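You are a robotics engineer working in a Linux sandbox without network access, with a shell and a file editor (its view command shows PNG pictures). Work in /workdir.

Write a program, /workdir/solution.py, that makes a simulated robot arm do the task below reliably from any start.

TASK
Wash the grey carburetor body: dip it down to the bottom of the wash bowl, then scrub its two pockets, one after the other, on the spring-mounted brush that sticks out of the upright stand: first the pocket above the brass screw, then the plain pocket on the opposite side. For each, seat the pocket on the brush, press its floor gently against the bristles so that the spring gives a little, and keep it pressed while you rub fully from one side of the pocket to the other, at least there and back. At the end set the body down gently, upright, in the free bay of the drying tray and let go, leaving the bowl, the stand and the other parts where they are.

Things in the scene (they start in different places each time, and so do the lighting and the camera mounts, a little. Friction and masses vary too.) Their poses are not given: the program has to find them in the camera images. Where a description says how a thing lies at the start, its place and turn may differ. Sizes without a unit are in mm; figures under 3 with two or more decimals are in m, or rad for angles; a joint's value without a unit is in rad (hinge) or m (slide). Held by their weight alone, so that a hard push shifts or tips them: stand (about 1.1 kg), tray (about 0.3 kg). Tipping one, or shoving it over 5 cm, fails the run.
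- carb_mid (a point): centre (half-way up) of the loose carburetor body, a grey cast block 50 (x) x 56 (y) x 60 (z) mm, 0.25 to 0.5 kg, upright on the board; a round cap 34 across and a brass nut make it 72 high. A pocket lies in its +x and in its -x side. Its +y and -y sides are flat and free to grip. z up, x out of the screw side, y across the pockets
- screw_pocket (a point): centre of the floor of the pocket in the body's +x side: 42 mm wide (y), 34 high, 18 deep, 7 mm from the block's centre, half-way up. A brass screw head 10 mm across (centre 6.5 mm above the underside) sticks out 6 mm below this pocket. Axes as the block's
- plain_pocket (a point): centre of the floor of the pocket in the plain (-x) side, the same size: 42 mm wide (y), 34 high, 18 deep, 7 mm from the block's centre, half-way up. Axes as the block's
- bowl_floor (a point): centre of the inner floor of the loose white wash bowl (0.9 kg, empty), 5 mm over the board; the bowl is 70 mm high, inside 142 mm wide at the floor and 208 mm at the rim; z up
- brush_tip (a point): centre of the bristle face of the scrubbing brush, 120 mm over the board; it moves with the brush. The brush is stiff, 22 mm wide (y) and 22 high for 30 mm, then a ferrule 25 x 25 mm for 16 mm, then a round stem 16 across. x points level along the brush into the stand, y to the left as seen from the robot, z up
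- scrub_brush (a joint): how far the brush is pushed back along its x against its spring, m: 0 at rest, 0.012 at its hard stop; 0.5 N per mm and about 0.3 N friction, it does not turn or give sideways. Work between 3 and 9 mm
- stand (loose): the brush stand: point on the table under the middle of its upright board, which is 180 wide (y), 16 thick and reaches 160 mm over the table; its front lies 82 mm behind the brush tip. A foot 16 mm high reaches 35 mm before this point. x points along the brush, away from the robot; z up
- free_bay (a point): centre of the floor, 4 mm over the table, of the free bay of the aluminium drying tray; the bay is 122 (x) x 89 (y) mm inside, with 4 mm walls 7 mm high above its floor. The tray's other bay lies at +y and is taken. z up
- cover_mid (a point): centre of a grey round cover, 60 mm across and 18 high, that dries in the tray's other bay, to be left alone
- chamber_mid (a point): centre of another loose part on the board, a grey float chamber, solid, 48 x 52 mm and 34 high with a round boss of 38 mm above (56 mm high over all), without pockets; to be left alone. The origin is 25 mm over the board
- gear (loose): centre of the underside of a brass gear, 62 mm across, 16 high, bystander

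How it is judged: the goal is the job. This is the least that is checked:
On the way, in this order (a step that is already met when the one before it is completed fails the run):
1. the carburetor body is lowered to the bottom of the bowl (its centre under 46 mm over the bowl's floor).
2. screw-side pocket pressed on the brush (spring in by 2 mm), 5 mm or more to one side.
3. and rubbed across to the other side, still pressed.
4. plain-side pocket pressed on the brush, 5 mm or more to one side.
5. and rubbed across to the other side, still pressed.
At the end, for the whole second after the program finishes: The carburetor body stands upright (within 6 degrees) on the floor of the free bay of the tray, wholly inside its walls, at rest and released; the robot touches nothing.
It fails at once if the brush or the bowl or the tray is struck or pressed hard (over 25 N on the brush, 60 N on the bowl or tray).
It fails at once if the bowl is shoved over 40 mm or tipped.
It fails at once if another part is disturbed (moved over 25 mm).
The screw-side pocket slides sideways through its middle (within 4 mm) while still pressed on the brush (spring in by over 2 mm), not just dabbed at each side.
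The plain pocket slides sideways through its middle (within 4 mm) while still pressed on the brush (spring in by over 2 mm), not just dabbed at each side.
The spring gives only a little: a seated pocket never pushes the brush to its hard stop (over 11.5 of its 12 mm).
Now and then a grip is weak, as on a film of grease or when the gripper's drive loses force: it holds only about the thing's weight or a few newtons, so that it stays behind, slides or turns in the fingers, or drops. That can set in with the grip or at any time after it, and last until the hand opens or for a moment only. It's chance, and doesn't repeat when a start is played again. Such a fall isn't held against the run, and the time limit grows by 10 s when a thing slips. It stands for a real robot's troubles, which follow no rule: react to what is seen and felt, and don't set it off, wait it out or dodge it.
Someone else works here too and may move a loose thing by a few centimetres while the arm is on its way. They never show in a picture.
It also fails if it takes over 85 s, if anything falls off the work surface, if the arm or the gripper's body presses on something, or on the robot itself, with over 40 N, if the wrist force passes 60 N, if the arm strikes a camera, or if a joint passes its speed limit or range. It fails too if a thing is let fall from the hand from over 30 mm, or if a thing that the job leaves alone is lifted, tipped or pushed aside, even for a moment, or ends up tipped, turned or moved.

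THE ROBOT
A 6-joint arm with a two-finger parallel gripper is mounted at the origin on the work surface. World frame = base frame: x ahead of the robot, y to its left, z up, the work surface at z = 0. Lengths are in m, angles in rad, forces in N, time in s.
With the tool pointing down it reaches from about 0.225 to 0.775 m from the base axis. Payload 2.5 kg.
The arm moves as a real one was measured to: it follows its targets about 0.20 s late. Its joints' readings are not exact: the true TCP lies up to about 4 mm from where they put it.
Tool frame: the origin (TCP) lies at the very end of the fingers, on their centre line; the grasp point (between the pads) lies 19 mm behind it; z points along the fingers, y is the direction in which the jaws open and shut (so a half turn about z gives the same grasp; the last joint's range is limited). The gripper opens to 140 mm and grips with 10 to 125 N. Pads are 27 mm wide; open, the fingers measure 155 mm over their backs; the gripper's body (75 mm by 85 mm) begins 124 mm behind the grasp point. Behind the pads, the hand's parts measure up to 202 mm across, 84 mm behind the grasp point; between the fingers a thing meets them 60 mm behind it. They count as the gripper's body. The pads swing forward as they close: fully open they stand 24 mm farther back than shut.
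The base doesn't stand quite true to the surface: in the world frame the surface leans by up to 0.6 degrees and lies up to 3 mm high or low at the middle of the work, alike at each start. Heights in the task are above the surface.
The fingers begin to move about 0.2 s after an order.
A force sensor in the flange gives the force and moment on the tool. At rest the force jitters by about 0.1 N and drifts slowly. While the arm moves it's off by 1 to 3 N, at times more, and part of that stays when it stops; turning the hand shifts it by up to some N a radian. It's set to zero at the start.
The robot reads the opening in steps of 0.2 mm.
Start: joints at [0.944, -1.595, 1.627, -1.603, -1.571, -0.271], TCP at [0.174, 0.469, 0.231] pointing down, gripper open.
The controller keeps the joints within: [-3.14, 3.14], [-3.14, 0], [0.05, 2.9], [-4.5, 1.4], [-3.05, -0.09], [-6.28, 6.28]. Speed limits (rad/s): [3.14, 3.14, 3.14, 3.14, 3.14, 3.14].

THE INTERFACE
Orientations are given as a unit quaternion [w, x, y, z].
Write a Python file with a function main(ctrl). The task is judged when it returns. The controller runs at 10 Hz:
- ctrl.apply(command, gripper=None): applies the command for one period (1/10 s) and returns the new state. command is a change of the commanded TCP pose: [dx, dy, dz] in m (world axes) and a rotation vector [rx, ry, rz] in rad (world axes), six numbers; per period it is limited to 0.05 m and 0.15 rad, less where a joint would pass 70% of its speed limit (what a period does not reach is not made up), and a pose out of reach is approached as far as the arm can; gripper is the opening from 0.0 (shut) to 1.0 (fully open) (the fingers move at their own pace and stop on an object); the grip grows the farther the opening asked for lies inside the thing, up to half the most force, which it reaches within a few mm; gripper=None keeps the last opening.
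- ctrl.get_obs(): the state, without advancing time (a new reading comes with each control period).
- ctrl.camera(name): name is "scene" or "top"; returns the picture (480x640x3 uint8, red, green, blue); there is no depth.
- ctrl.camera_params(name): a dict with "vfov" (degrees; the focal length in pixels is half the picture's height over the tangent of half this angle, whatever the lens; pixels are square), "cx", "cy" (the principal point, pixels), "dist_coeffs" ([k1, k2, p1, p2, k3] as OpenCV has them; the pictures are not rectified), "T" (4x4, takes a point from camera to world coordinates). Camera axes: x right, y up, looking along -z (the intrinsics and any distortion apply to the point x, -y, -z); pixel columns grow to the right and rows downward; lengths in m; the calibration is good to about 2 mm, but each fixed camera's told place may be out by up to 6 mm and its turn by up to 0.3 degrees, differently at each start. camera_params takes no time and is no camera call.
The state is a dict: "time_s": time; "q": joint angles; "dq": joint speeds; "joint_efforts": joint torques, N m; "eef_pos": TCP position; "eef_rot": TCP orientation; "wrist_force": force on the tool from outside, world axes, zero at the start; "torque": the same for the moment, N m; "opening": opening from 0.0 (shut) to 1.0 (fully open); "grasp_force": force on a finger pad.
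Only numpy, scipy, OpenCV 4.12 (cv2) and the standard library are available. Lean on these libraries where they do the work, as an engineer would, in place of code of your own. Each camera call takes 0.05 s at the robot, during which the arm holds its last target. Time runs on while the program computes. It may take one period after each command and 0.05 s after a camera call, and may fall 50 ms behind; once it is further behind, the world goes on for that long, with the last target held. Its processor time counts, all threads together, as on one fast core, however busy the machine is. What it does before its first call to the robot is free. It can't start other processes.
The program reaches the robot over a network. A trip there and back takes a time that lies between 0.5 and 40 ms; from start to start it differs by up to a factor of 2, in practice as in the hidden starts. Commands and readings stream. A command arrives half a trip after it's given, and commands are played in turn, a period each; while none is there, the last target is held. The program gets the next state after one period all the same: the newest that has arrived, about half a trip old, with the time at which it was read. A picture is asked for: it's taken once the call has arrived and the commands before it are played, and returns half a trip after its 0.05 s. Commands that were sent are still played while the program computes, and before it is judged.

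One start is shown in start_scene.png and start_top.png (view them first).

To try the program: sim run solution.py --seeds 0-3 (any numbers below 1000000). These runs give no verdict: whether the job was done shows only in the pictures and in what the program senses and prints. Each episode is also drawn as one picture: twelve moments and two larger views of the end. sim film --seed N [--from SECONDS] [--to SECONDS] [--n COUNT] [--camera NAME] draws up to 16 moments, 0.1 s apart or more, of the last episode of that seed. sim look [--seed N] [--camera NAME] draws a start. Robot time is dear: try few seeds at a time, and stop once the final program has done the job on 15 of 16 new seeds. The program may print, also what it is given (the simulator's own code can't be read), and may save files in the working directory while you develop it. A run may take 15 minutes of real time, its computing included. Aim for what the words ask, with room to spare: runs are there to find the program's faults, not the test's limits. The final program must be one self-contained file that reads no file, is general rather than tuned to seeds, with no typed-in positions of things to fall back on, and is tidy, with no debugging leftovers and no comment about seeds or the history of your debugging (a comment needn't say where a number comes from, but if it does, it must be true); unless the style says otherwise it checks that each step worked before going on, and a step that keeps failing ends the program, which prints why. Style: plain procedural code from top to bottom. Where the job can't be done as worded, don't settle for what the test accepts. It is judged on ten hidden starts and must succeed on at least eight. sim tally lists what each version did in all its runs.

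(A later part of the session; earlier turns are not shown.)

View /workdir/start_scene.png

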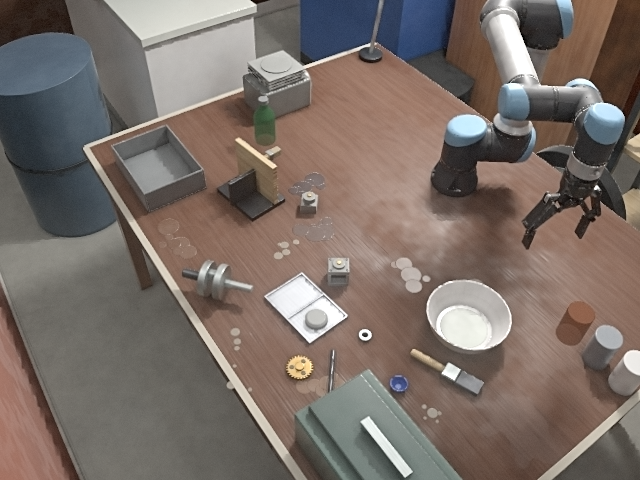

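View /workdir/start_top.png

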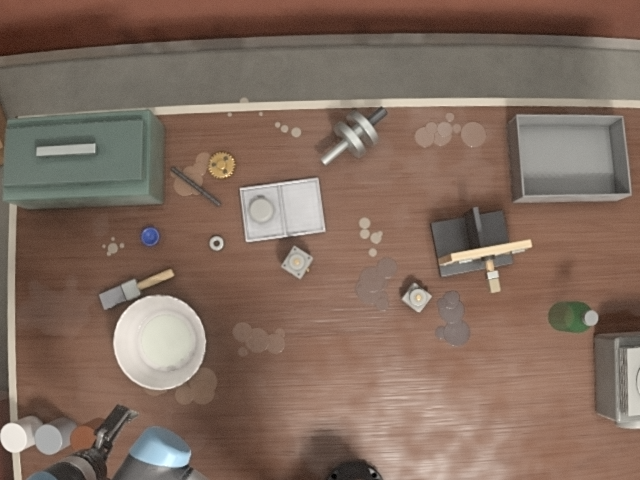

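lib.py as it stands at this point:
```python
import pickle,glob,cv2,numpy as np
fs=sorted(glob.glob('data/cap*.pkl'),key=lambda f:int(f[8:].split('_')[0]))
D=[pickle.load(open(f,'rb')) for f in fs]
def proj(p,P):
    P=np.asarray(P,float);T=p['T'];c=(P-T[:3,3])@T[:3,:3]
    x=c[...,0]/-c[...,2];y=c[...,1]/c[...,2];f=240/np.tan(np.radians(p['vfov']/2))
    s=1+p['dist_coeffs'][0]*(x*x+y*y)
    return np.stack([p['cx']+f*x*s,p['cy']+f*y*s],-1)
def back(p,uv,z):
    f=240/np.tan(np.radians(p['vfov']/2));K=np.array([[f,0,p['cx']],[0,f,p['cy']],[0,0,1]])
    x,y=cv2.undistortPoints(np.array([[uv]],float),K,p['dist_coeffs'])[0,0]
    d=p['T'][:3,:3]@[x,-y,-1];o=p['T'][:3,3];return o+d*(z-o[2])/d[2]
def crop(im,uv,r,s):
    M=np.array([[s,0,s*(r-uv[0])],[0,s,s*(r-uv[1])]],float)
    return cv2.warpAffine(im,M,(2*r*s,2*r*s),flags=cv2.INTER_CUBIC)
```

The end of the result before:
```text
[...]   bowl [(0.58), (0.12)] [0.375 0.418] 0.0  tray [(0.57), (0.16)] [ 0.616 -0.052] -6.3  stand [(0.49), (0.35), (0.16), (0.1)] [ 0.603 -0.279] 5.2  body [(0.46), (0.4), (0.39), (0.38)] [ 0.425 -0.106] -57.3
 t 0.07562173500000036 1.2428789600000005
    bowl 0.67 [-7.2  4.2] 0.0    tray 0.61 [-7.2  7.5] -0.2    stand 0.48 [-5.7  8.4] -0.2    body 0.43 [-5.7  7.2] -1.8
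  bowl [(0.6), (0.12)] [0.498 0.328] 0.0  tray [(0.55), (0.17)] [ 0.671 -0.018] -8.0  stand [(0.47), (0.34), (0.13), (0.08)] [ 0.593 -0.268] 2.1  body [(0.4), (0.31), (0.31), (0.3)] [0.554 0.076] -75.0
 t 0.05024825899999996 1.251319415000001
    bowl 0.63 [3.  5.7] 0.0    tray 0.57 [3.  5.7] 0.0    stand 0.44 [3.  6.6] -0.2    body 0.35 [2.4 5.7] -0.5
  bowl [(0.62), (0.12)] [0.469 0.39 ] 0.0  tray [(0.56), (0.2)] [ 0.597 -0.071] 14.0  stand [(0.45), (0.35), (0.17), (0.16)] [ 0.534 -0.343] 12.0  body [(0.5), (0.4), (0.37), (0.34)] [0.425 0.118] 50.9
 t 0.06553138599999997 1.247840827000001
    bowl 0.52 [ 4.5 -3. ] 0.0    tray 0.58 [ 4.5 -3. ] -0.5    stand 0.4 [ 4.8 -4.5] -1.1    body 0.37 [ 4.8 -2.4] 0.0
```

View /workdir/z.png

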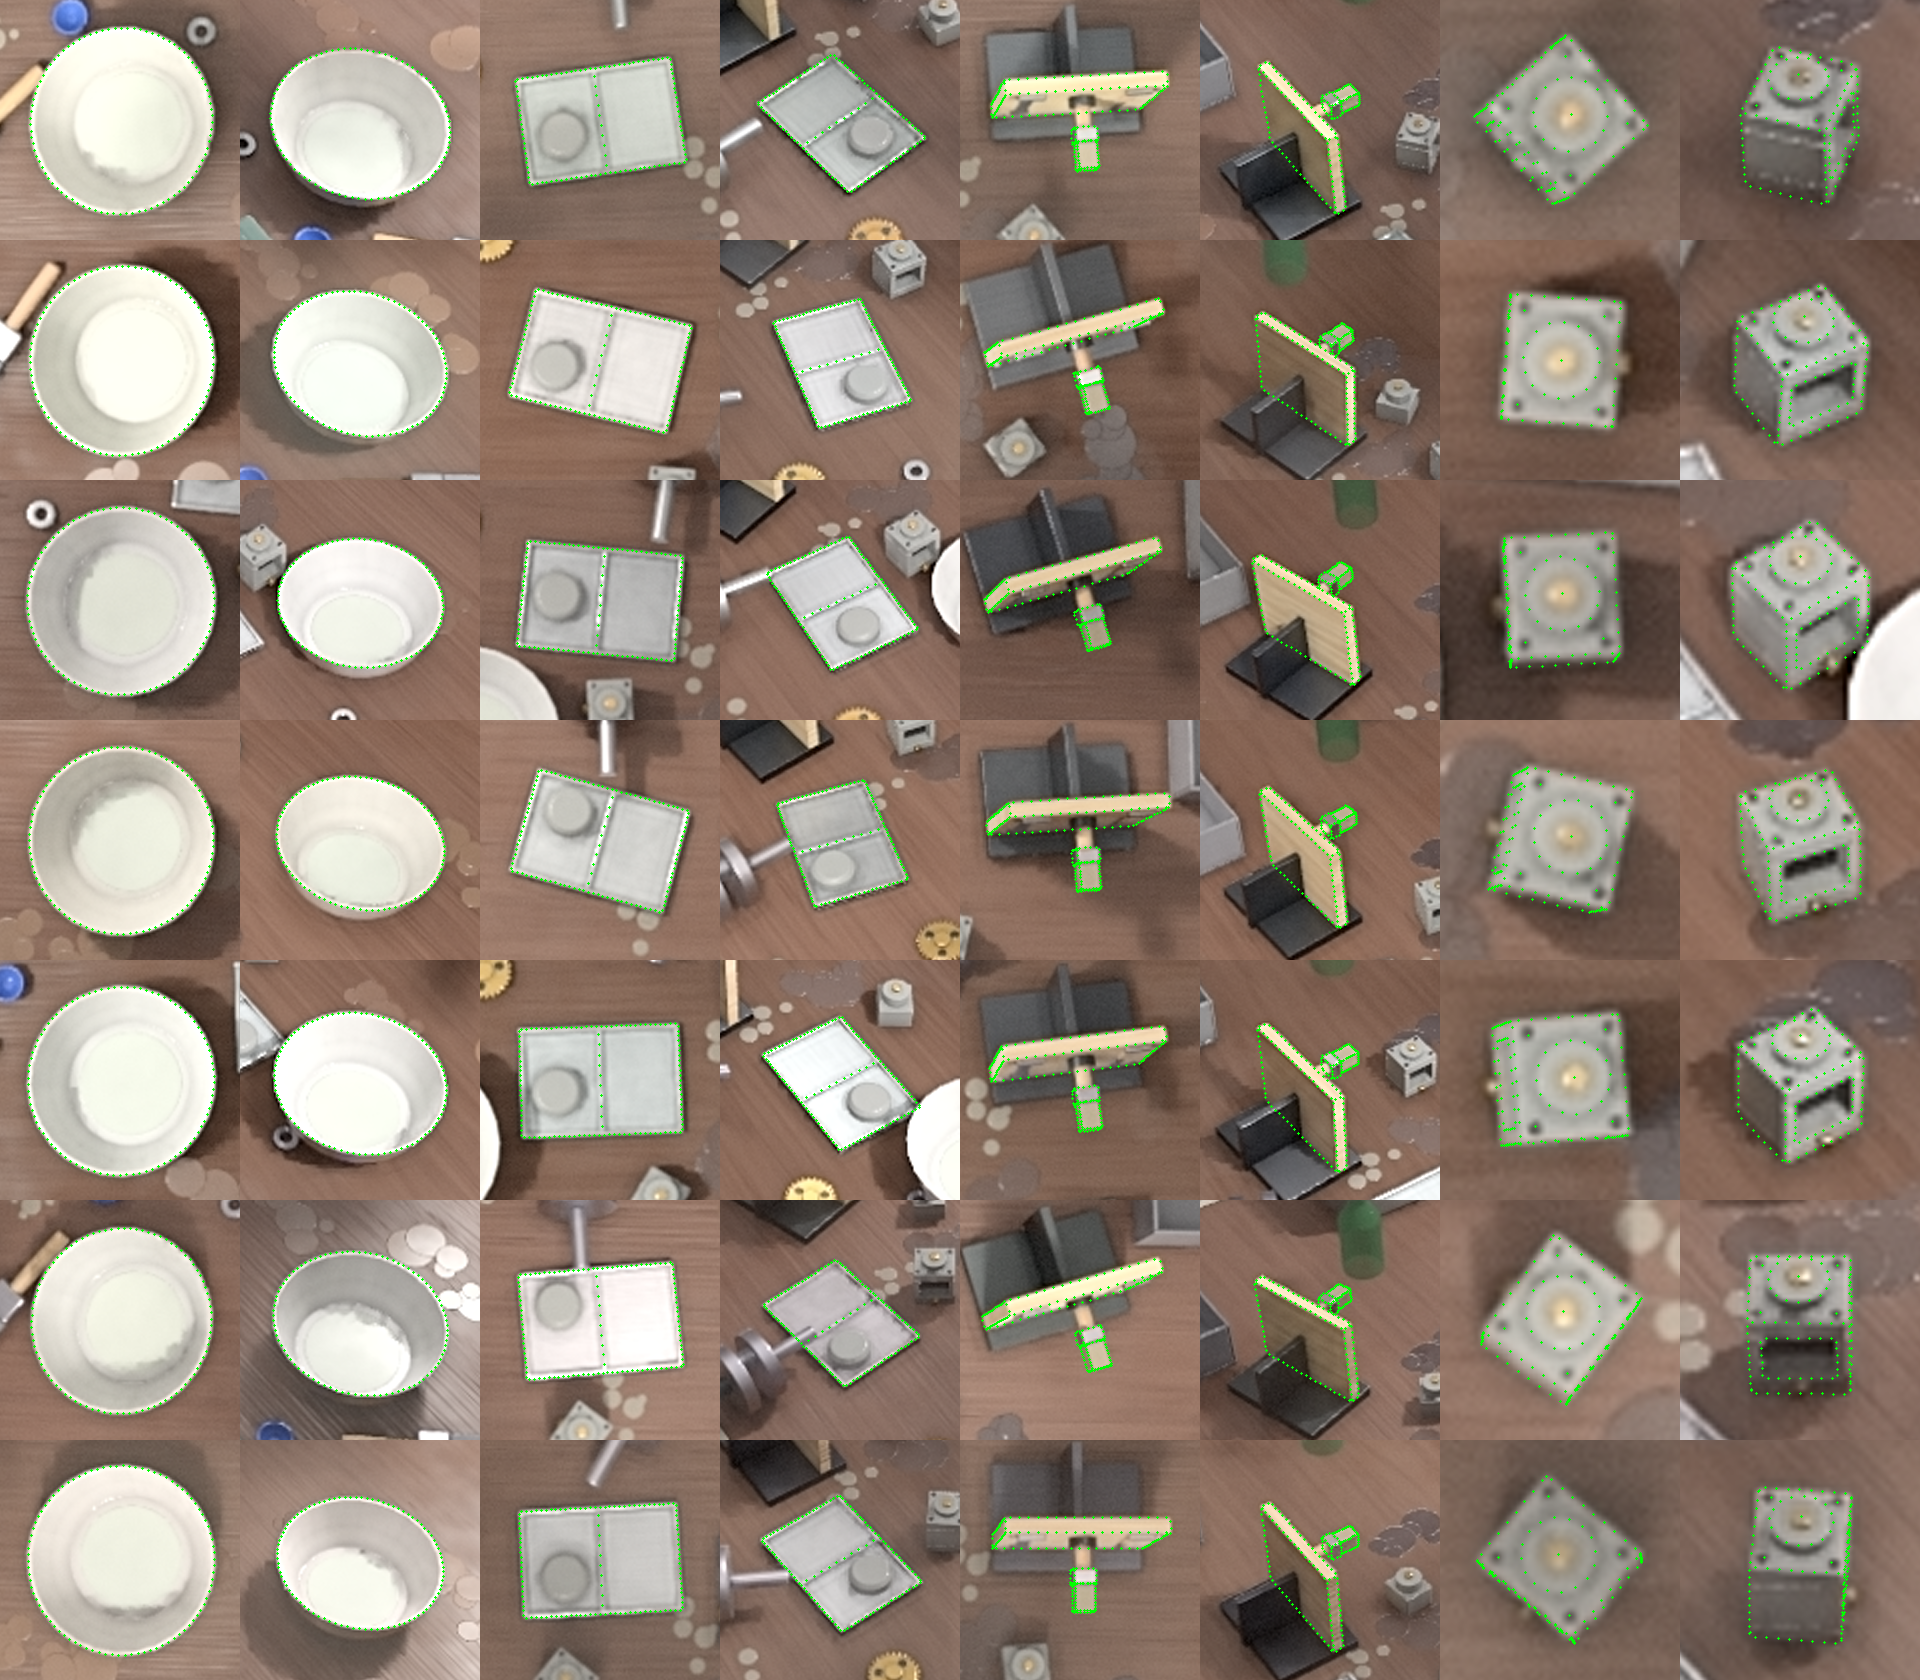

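```bash
cd /workdir; cat > ex1.py <<'E'
import numpy as np, pickle
from scipy.spatial.transform import Rotation
def main(ctrl):
    o=ctrl.get_obs(); w,x,y,z=o['eef_rot']
    cmd=np.array([*o['eef_pos'],2*np.arctan2(y,x)]); log=[]; pics=[]; tag=['']
    def step(t,g=None):
        d=t-cmd; cmd[:]=t; o=ctrl.apply([*d[:3],0,0,d[3]],g); log.append((tag[0],cmd.copy(),o)); return o
    def wait(n,g=None):
        for i in range(n): o=step(cmd.copy(),g)
        return o
    def go(t,v=.25,g=None):
        a=cmd.copy(); t=np.array(t,float); n=int(max(np.linalg.norm((t-a)[:3])/v,abs(t[3]-a[3])/.9)*10)+4
        for i in range(1,n+1): step(a+(t-a)*(1-np.cos(np.pi*i/n))/2,g)
    def pic(name):
        wait(5); pics.append((name,ctrl.get_obs(),ctrl.camera('scene'),ctrl.camera('top')))
    def creep(d,n,lim):
        f0=wait(5)['wrist_force']
        for i in range(n):
            o=step(cmd+[*d,0])
            if np.linalg.norm(o['wrist_force']-f0)>lim: break
        wait(8)
    r=np.radians
    pic('start')
    b=[.423,.031]
    tag[0]='go';go([*b,.12,r(50)],g=.65);pic('hover facing')
    go([*b,.12,r(85.4)]);pic('hover')
    go([*b,.012,r(85.4)],.12);pic('down')
    tag[0]='close';wait(15,0.);pic('closed')
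    tag[0]='lift';go([*b,.105,r(85.4)],.12);pic('lifted')
    tag[0]='tobowl';go([.421,.435,.105,r(85.4)]);pic('bowl')
    go([.421,.435,.035,r(85.4)],.12)
    tag[0]='dip';creep([0,0,-.0015],25,8);pic('dipped')
    tag[0]='up';go([.421,.435,.105,r(85.4)],.12)
    a=r(14.4);u=np.array([np.cos(a),np.sin(a),0]);v=np.array([-u[1],u[0],0]);tip=np.array([.5425,-.183,.102])-.09*u
    tag[0]='tobrush';go([*(tip-.075*u),r(58)]);pic('facing')
    go([*(tip-.075*u),a]);pic('standoff')
    go([*(tip-.04*u),a]);pic('near')
    tag[0]='in';creep(u*.0015,15,6);pic('in')
    tag[0]='press';creep(u*.0005,40,4.5);pic('pressed')
    tag[0]='left';creep(v*.0008,25,6);pic('left')
    tag[0]='right';creep(-v*.0008,40,7);pic('right')
    tag[0]='mid';creep(v*.0015,7,9)
    tag[0]='out';creep(-u*.001,12,19);go([*(tip-.075*u),a])
    go([*(tip-.075*u),a+np.pi]);pic('standoff2')
    for p in([.38,-.2],[.6,-.06],[.35,.2]):
        tag[0]='t';go([*p,.105,a+np.pi]);go([*p,.025,a+np.pi],.15);tag[0]='touch%s'%p;creep([0,0,-.0015],25,8);tag[0]='t';go([*p,.105,a+np.pi],.2)
        pickle.dump((log,pics,ctrl.camera_params('scene'),ctrl.camera_params('top')),open('data/ex1.pkl','wb'))
E
sed -i 's/\[.6,-.06\],/[.5,.19],/; s/\[.35,.2\]/[.3,.0]/' ex1.py
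sim run ex1.py --seeds 1; python3 -c "import matplotlib; print(matplotlib.__version__)"; python3 -c "
from lib import *
log,pics,sp,tp=pickle.load(open('data/ex1.pkl','rb'))
ims=[]
for n,o,s,t in pics:
    c=crop(s,proj(sp,o['eef_pos']+[0,0,.04]),48,4);cv2.putText(c,n,(5,20),0,.7,(255,255,0),2)
    q=(proj(sp,o['eef_pos'])-proj(sp,o['eef_pos']+[0,0,.04])+48)*4;cv2.circle(c,tuple(int(v) for v in q),2,(0,255,0),-1)
    ims.append(c)
for k in (1,2,10,12):
    n,o,s,t=pics[k];ims.append(crop(t,proj(tp,o['eef_pos']+[0,0,.04]),96,2))
while len(ims)%5: ims.append(ims[0]*0)
cv2.imwrite('z.png',np.vstack([np.hstack(ims[i:i+5]) for i in range(0,len(ims),5)])[:,:,::-1])
"
```

View /workdir/z.png

```text
seed 1: stopped at 6.32 s: the force at the wrist passed 60 N (6.32 s)
  peaks (forces smoothed over 0.04 s; joint_speed as a share of its limit): {'wrist_N': 61.73, 'joint_speed': 0.29}
seed 1 drawn, picture: /workdir/pics/film_13_1.png
1 run
Traceback (most recent call last):
  File "<string>", line 1, in <module>
    import matplotlib; print(matplotlib.__version__)
    ^^^^^^^^^^^^^^^^^
ModuleNotFoundError: No module named 'matplotlib'
Traceback (most recent call last):
  File "<string>", line 3, in <module>
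    log,pics,sp,tp=pickle.load(open('data/ex1.pkl','rb'))
                               ~~~~^^^^^^^^^^^^^^^^^^^^^
FileNotFoundError: [Errno 2] No such file or directory: 'data/ex1.pkl'
```

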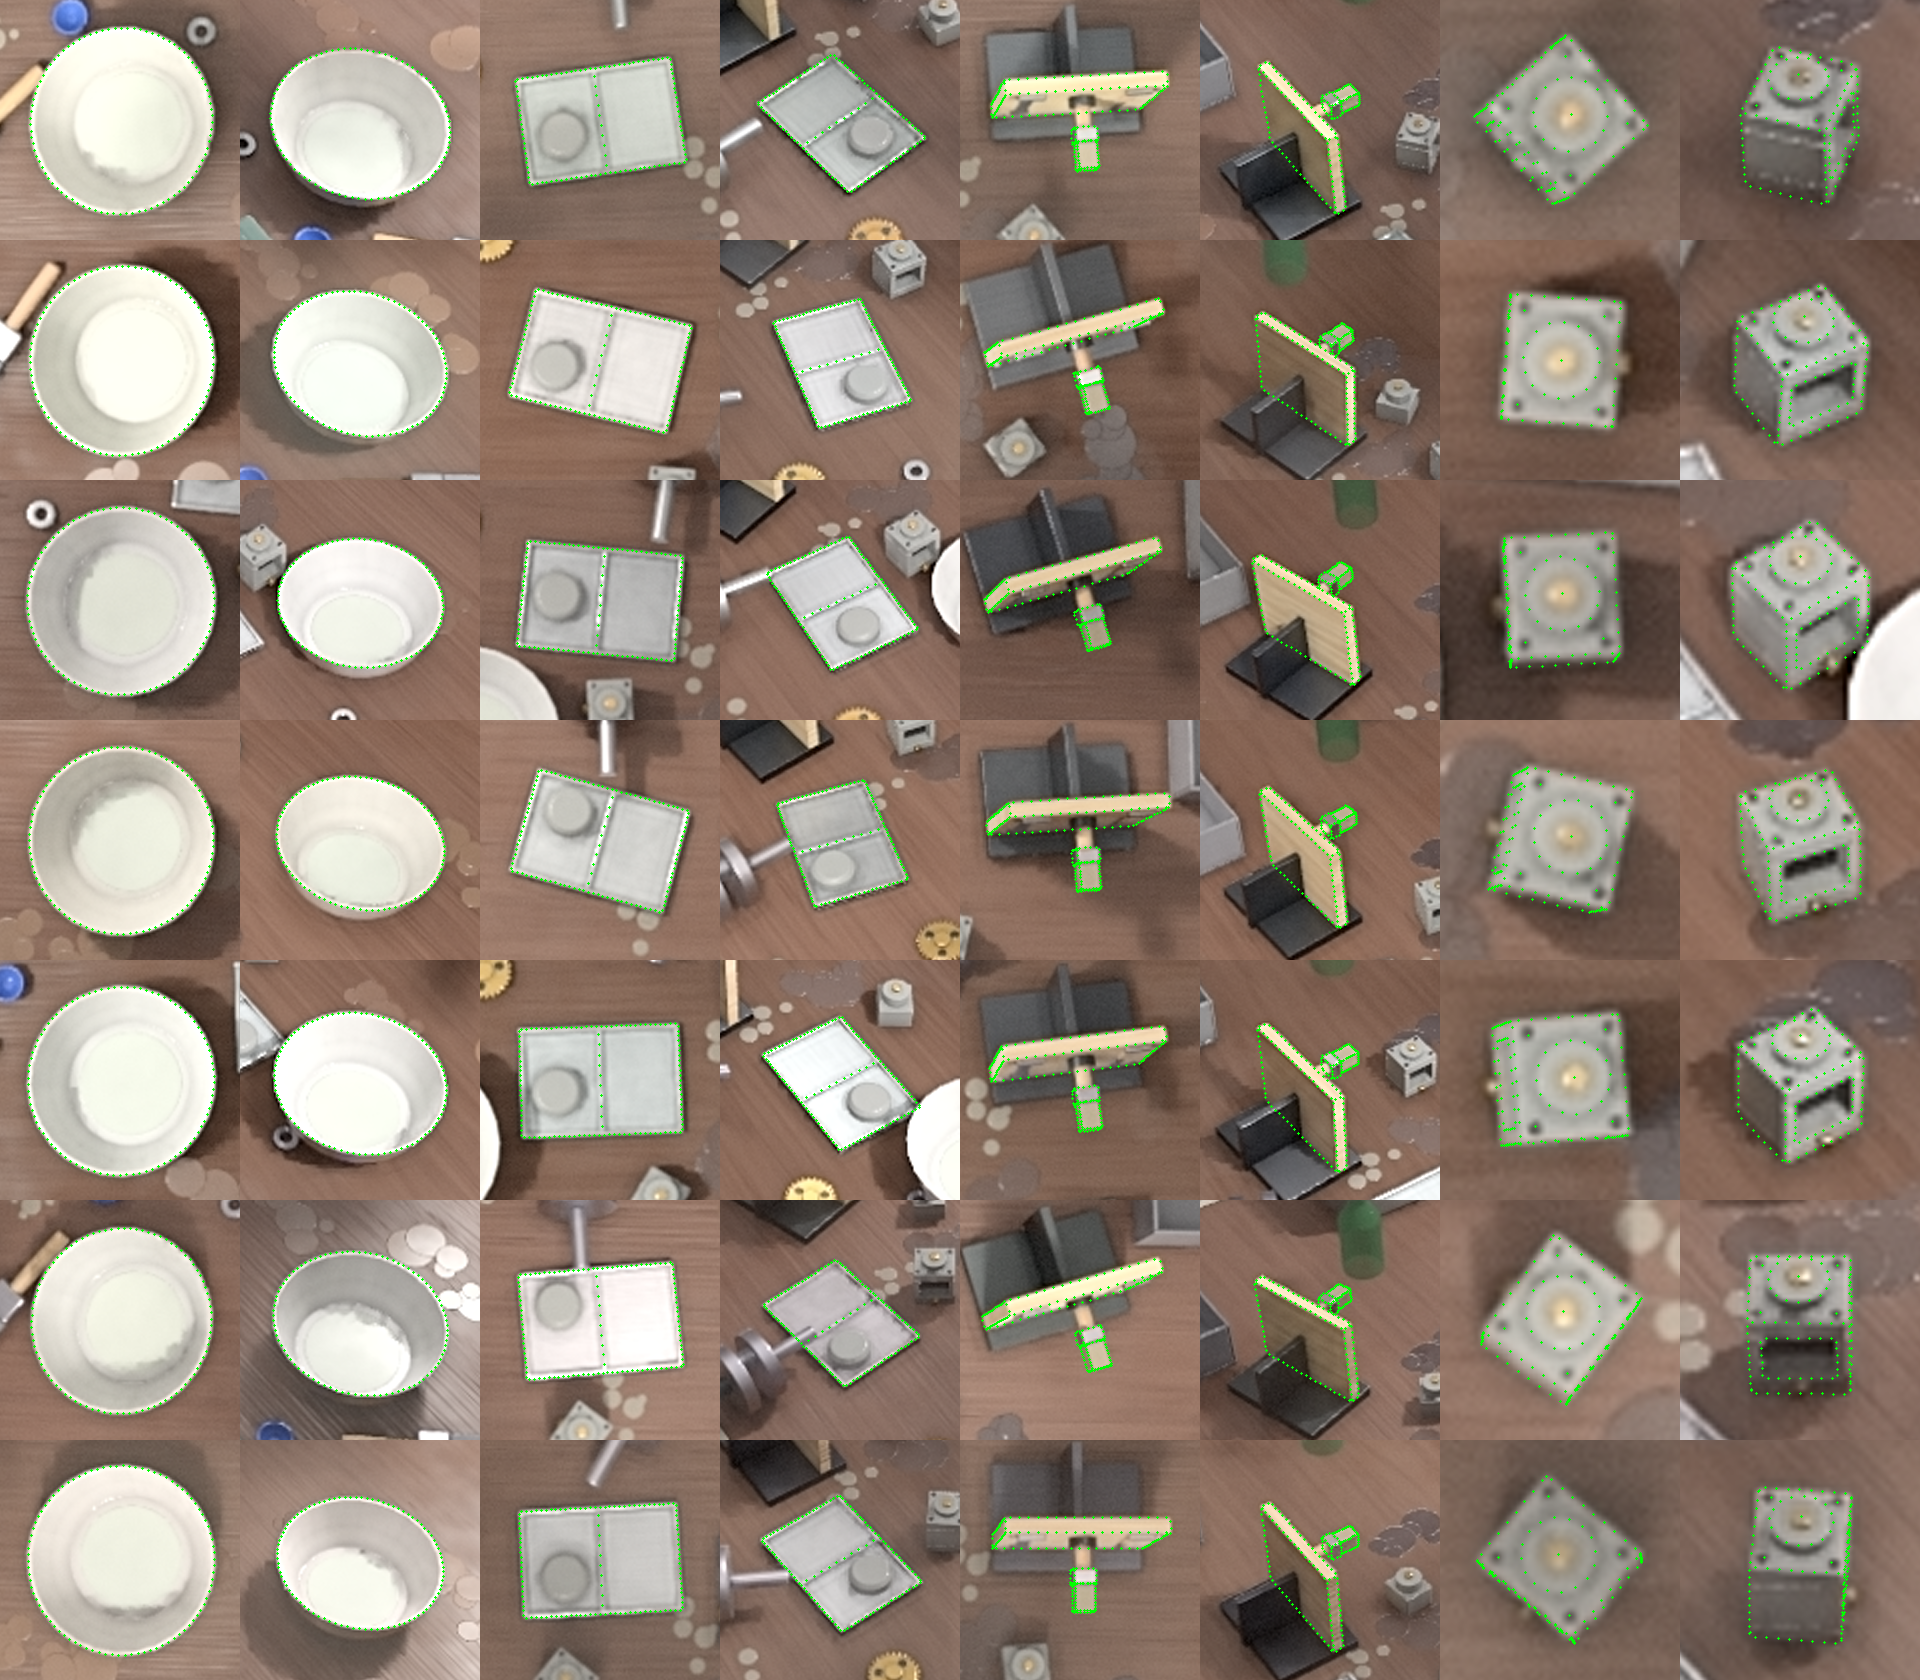

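View /workdir/pics/film_13_1.png

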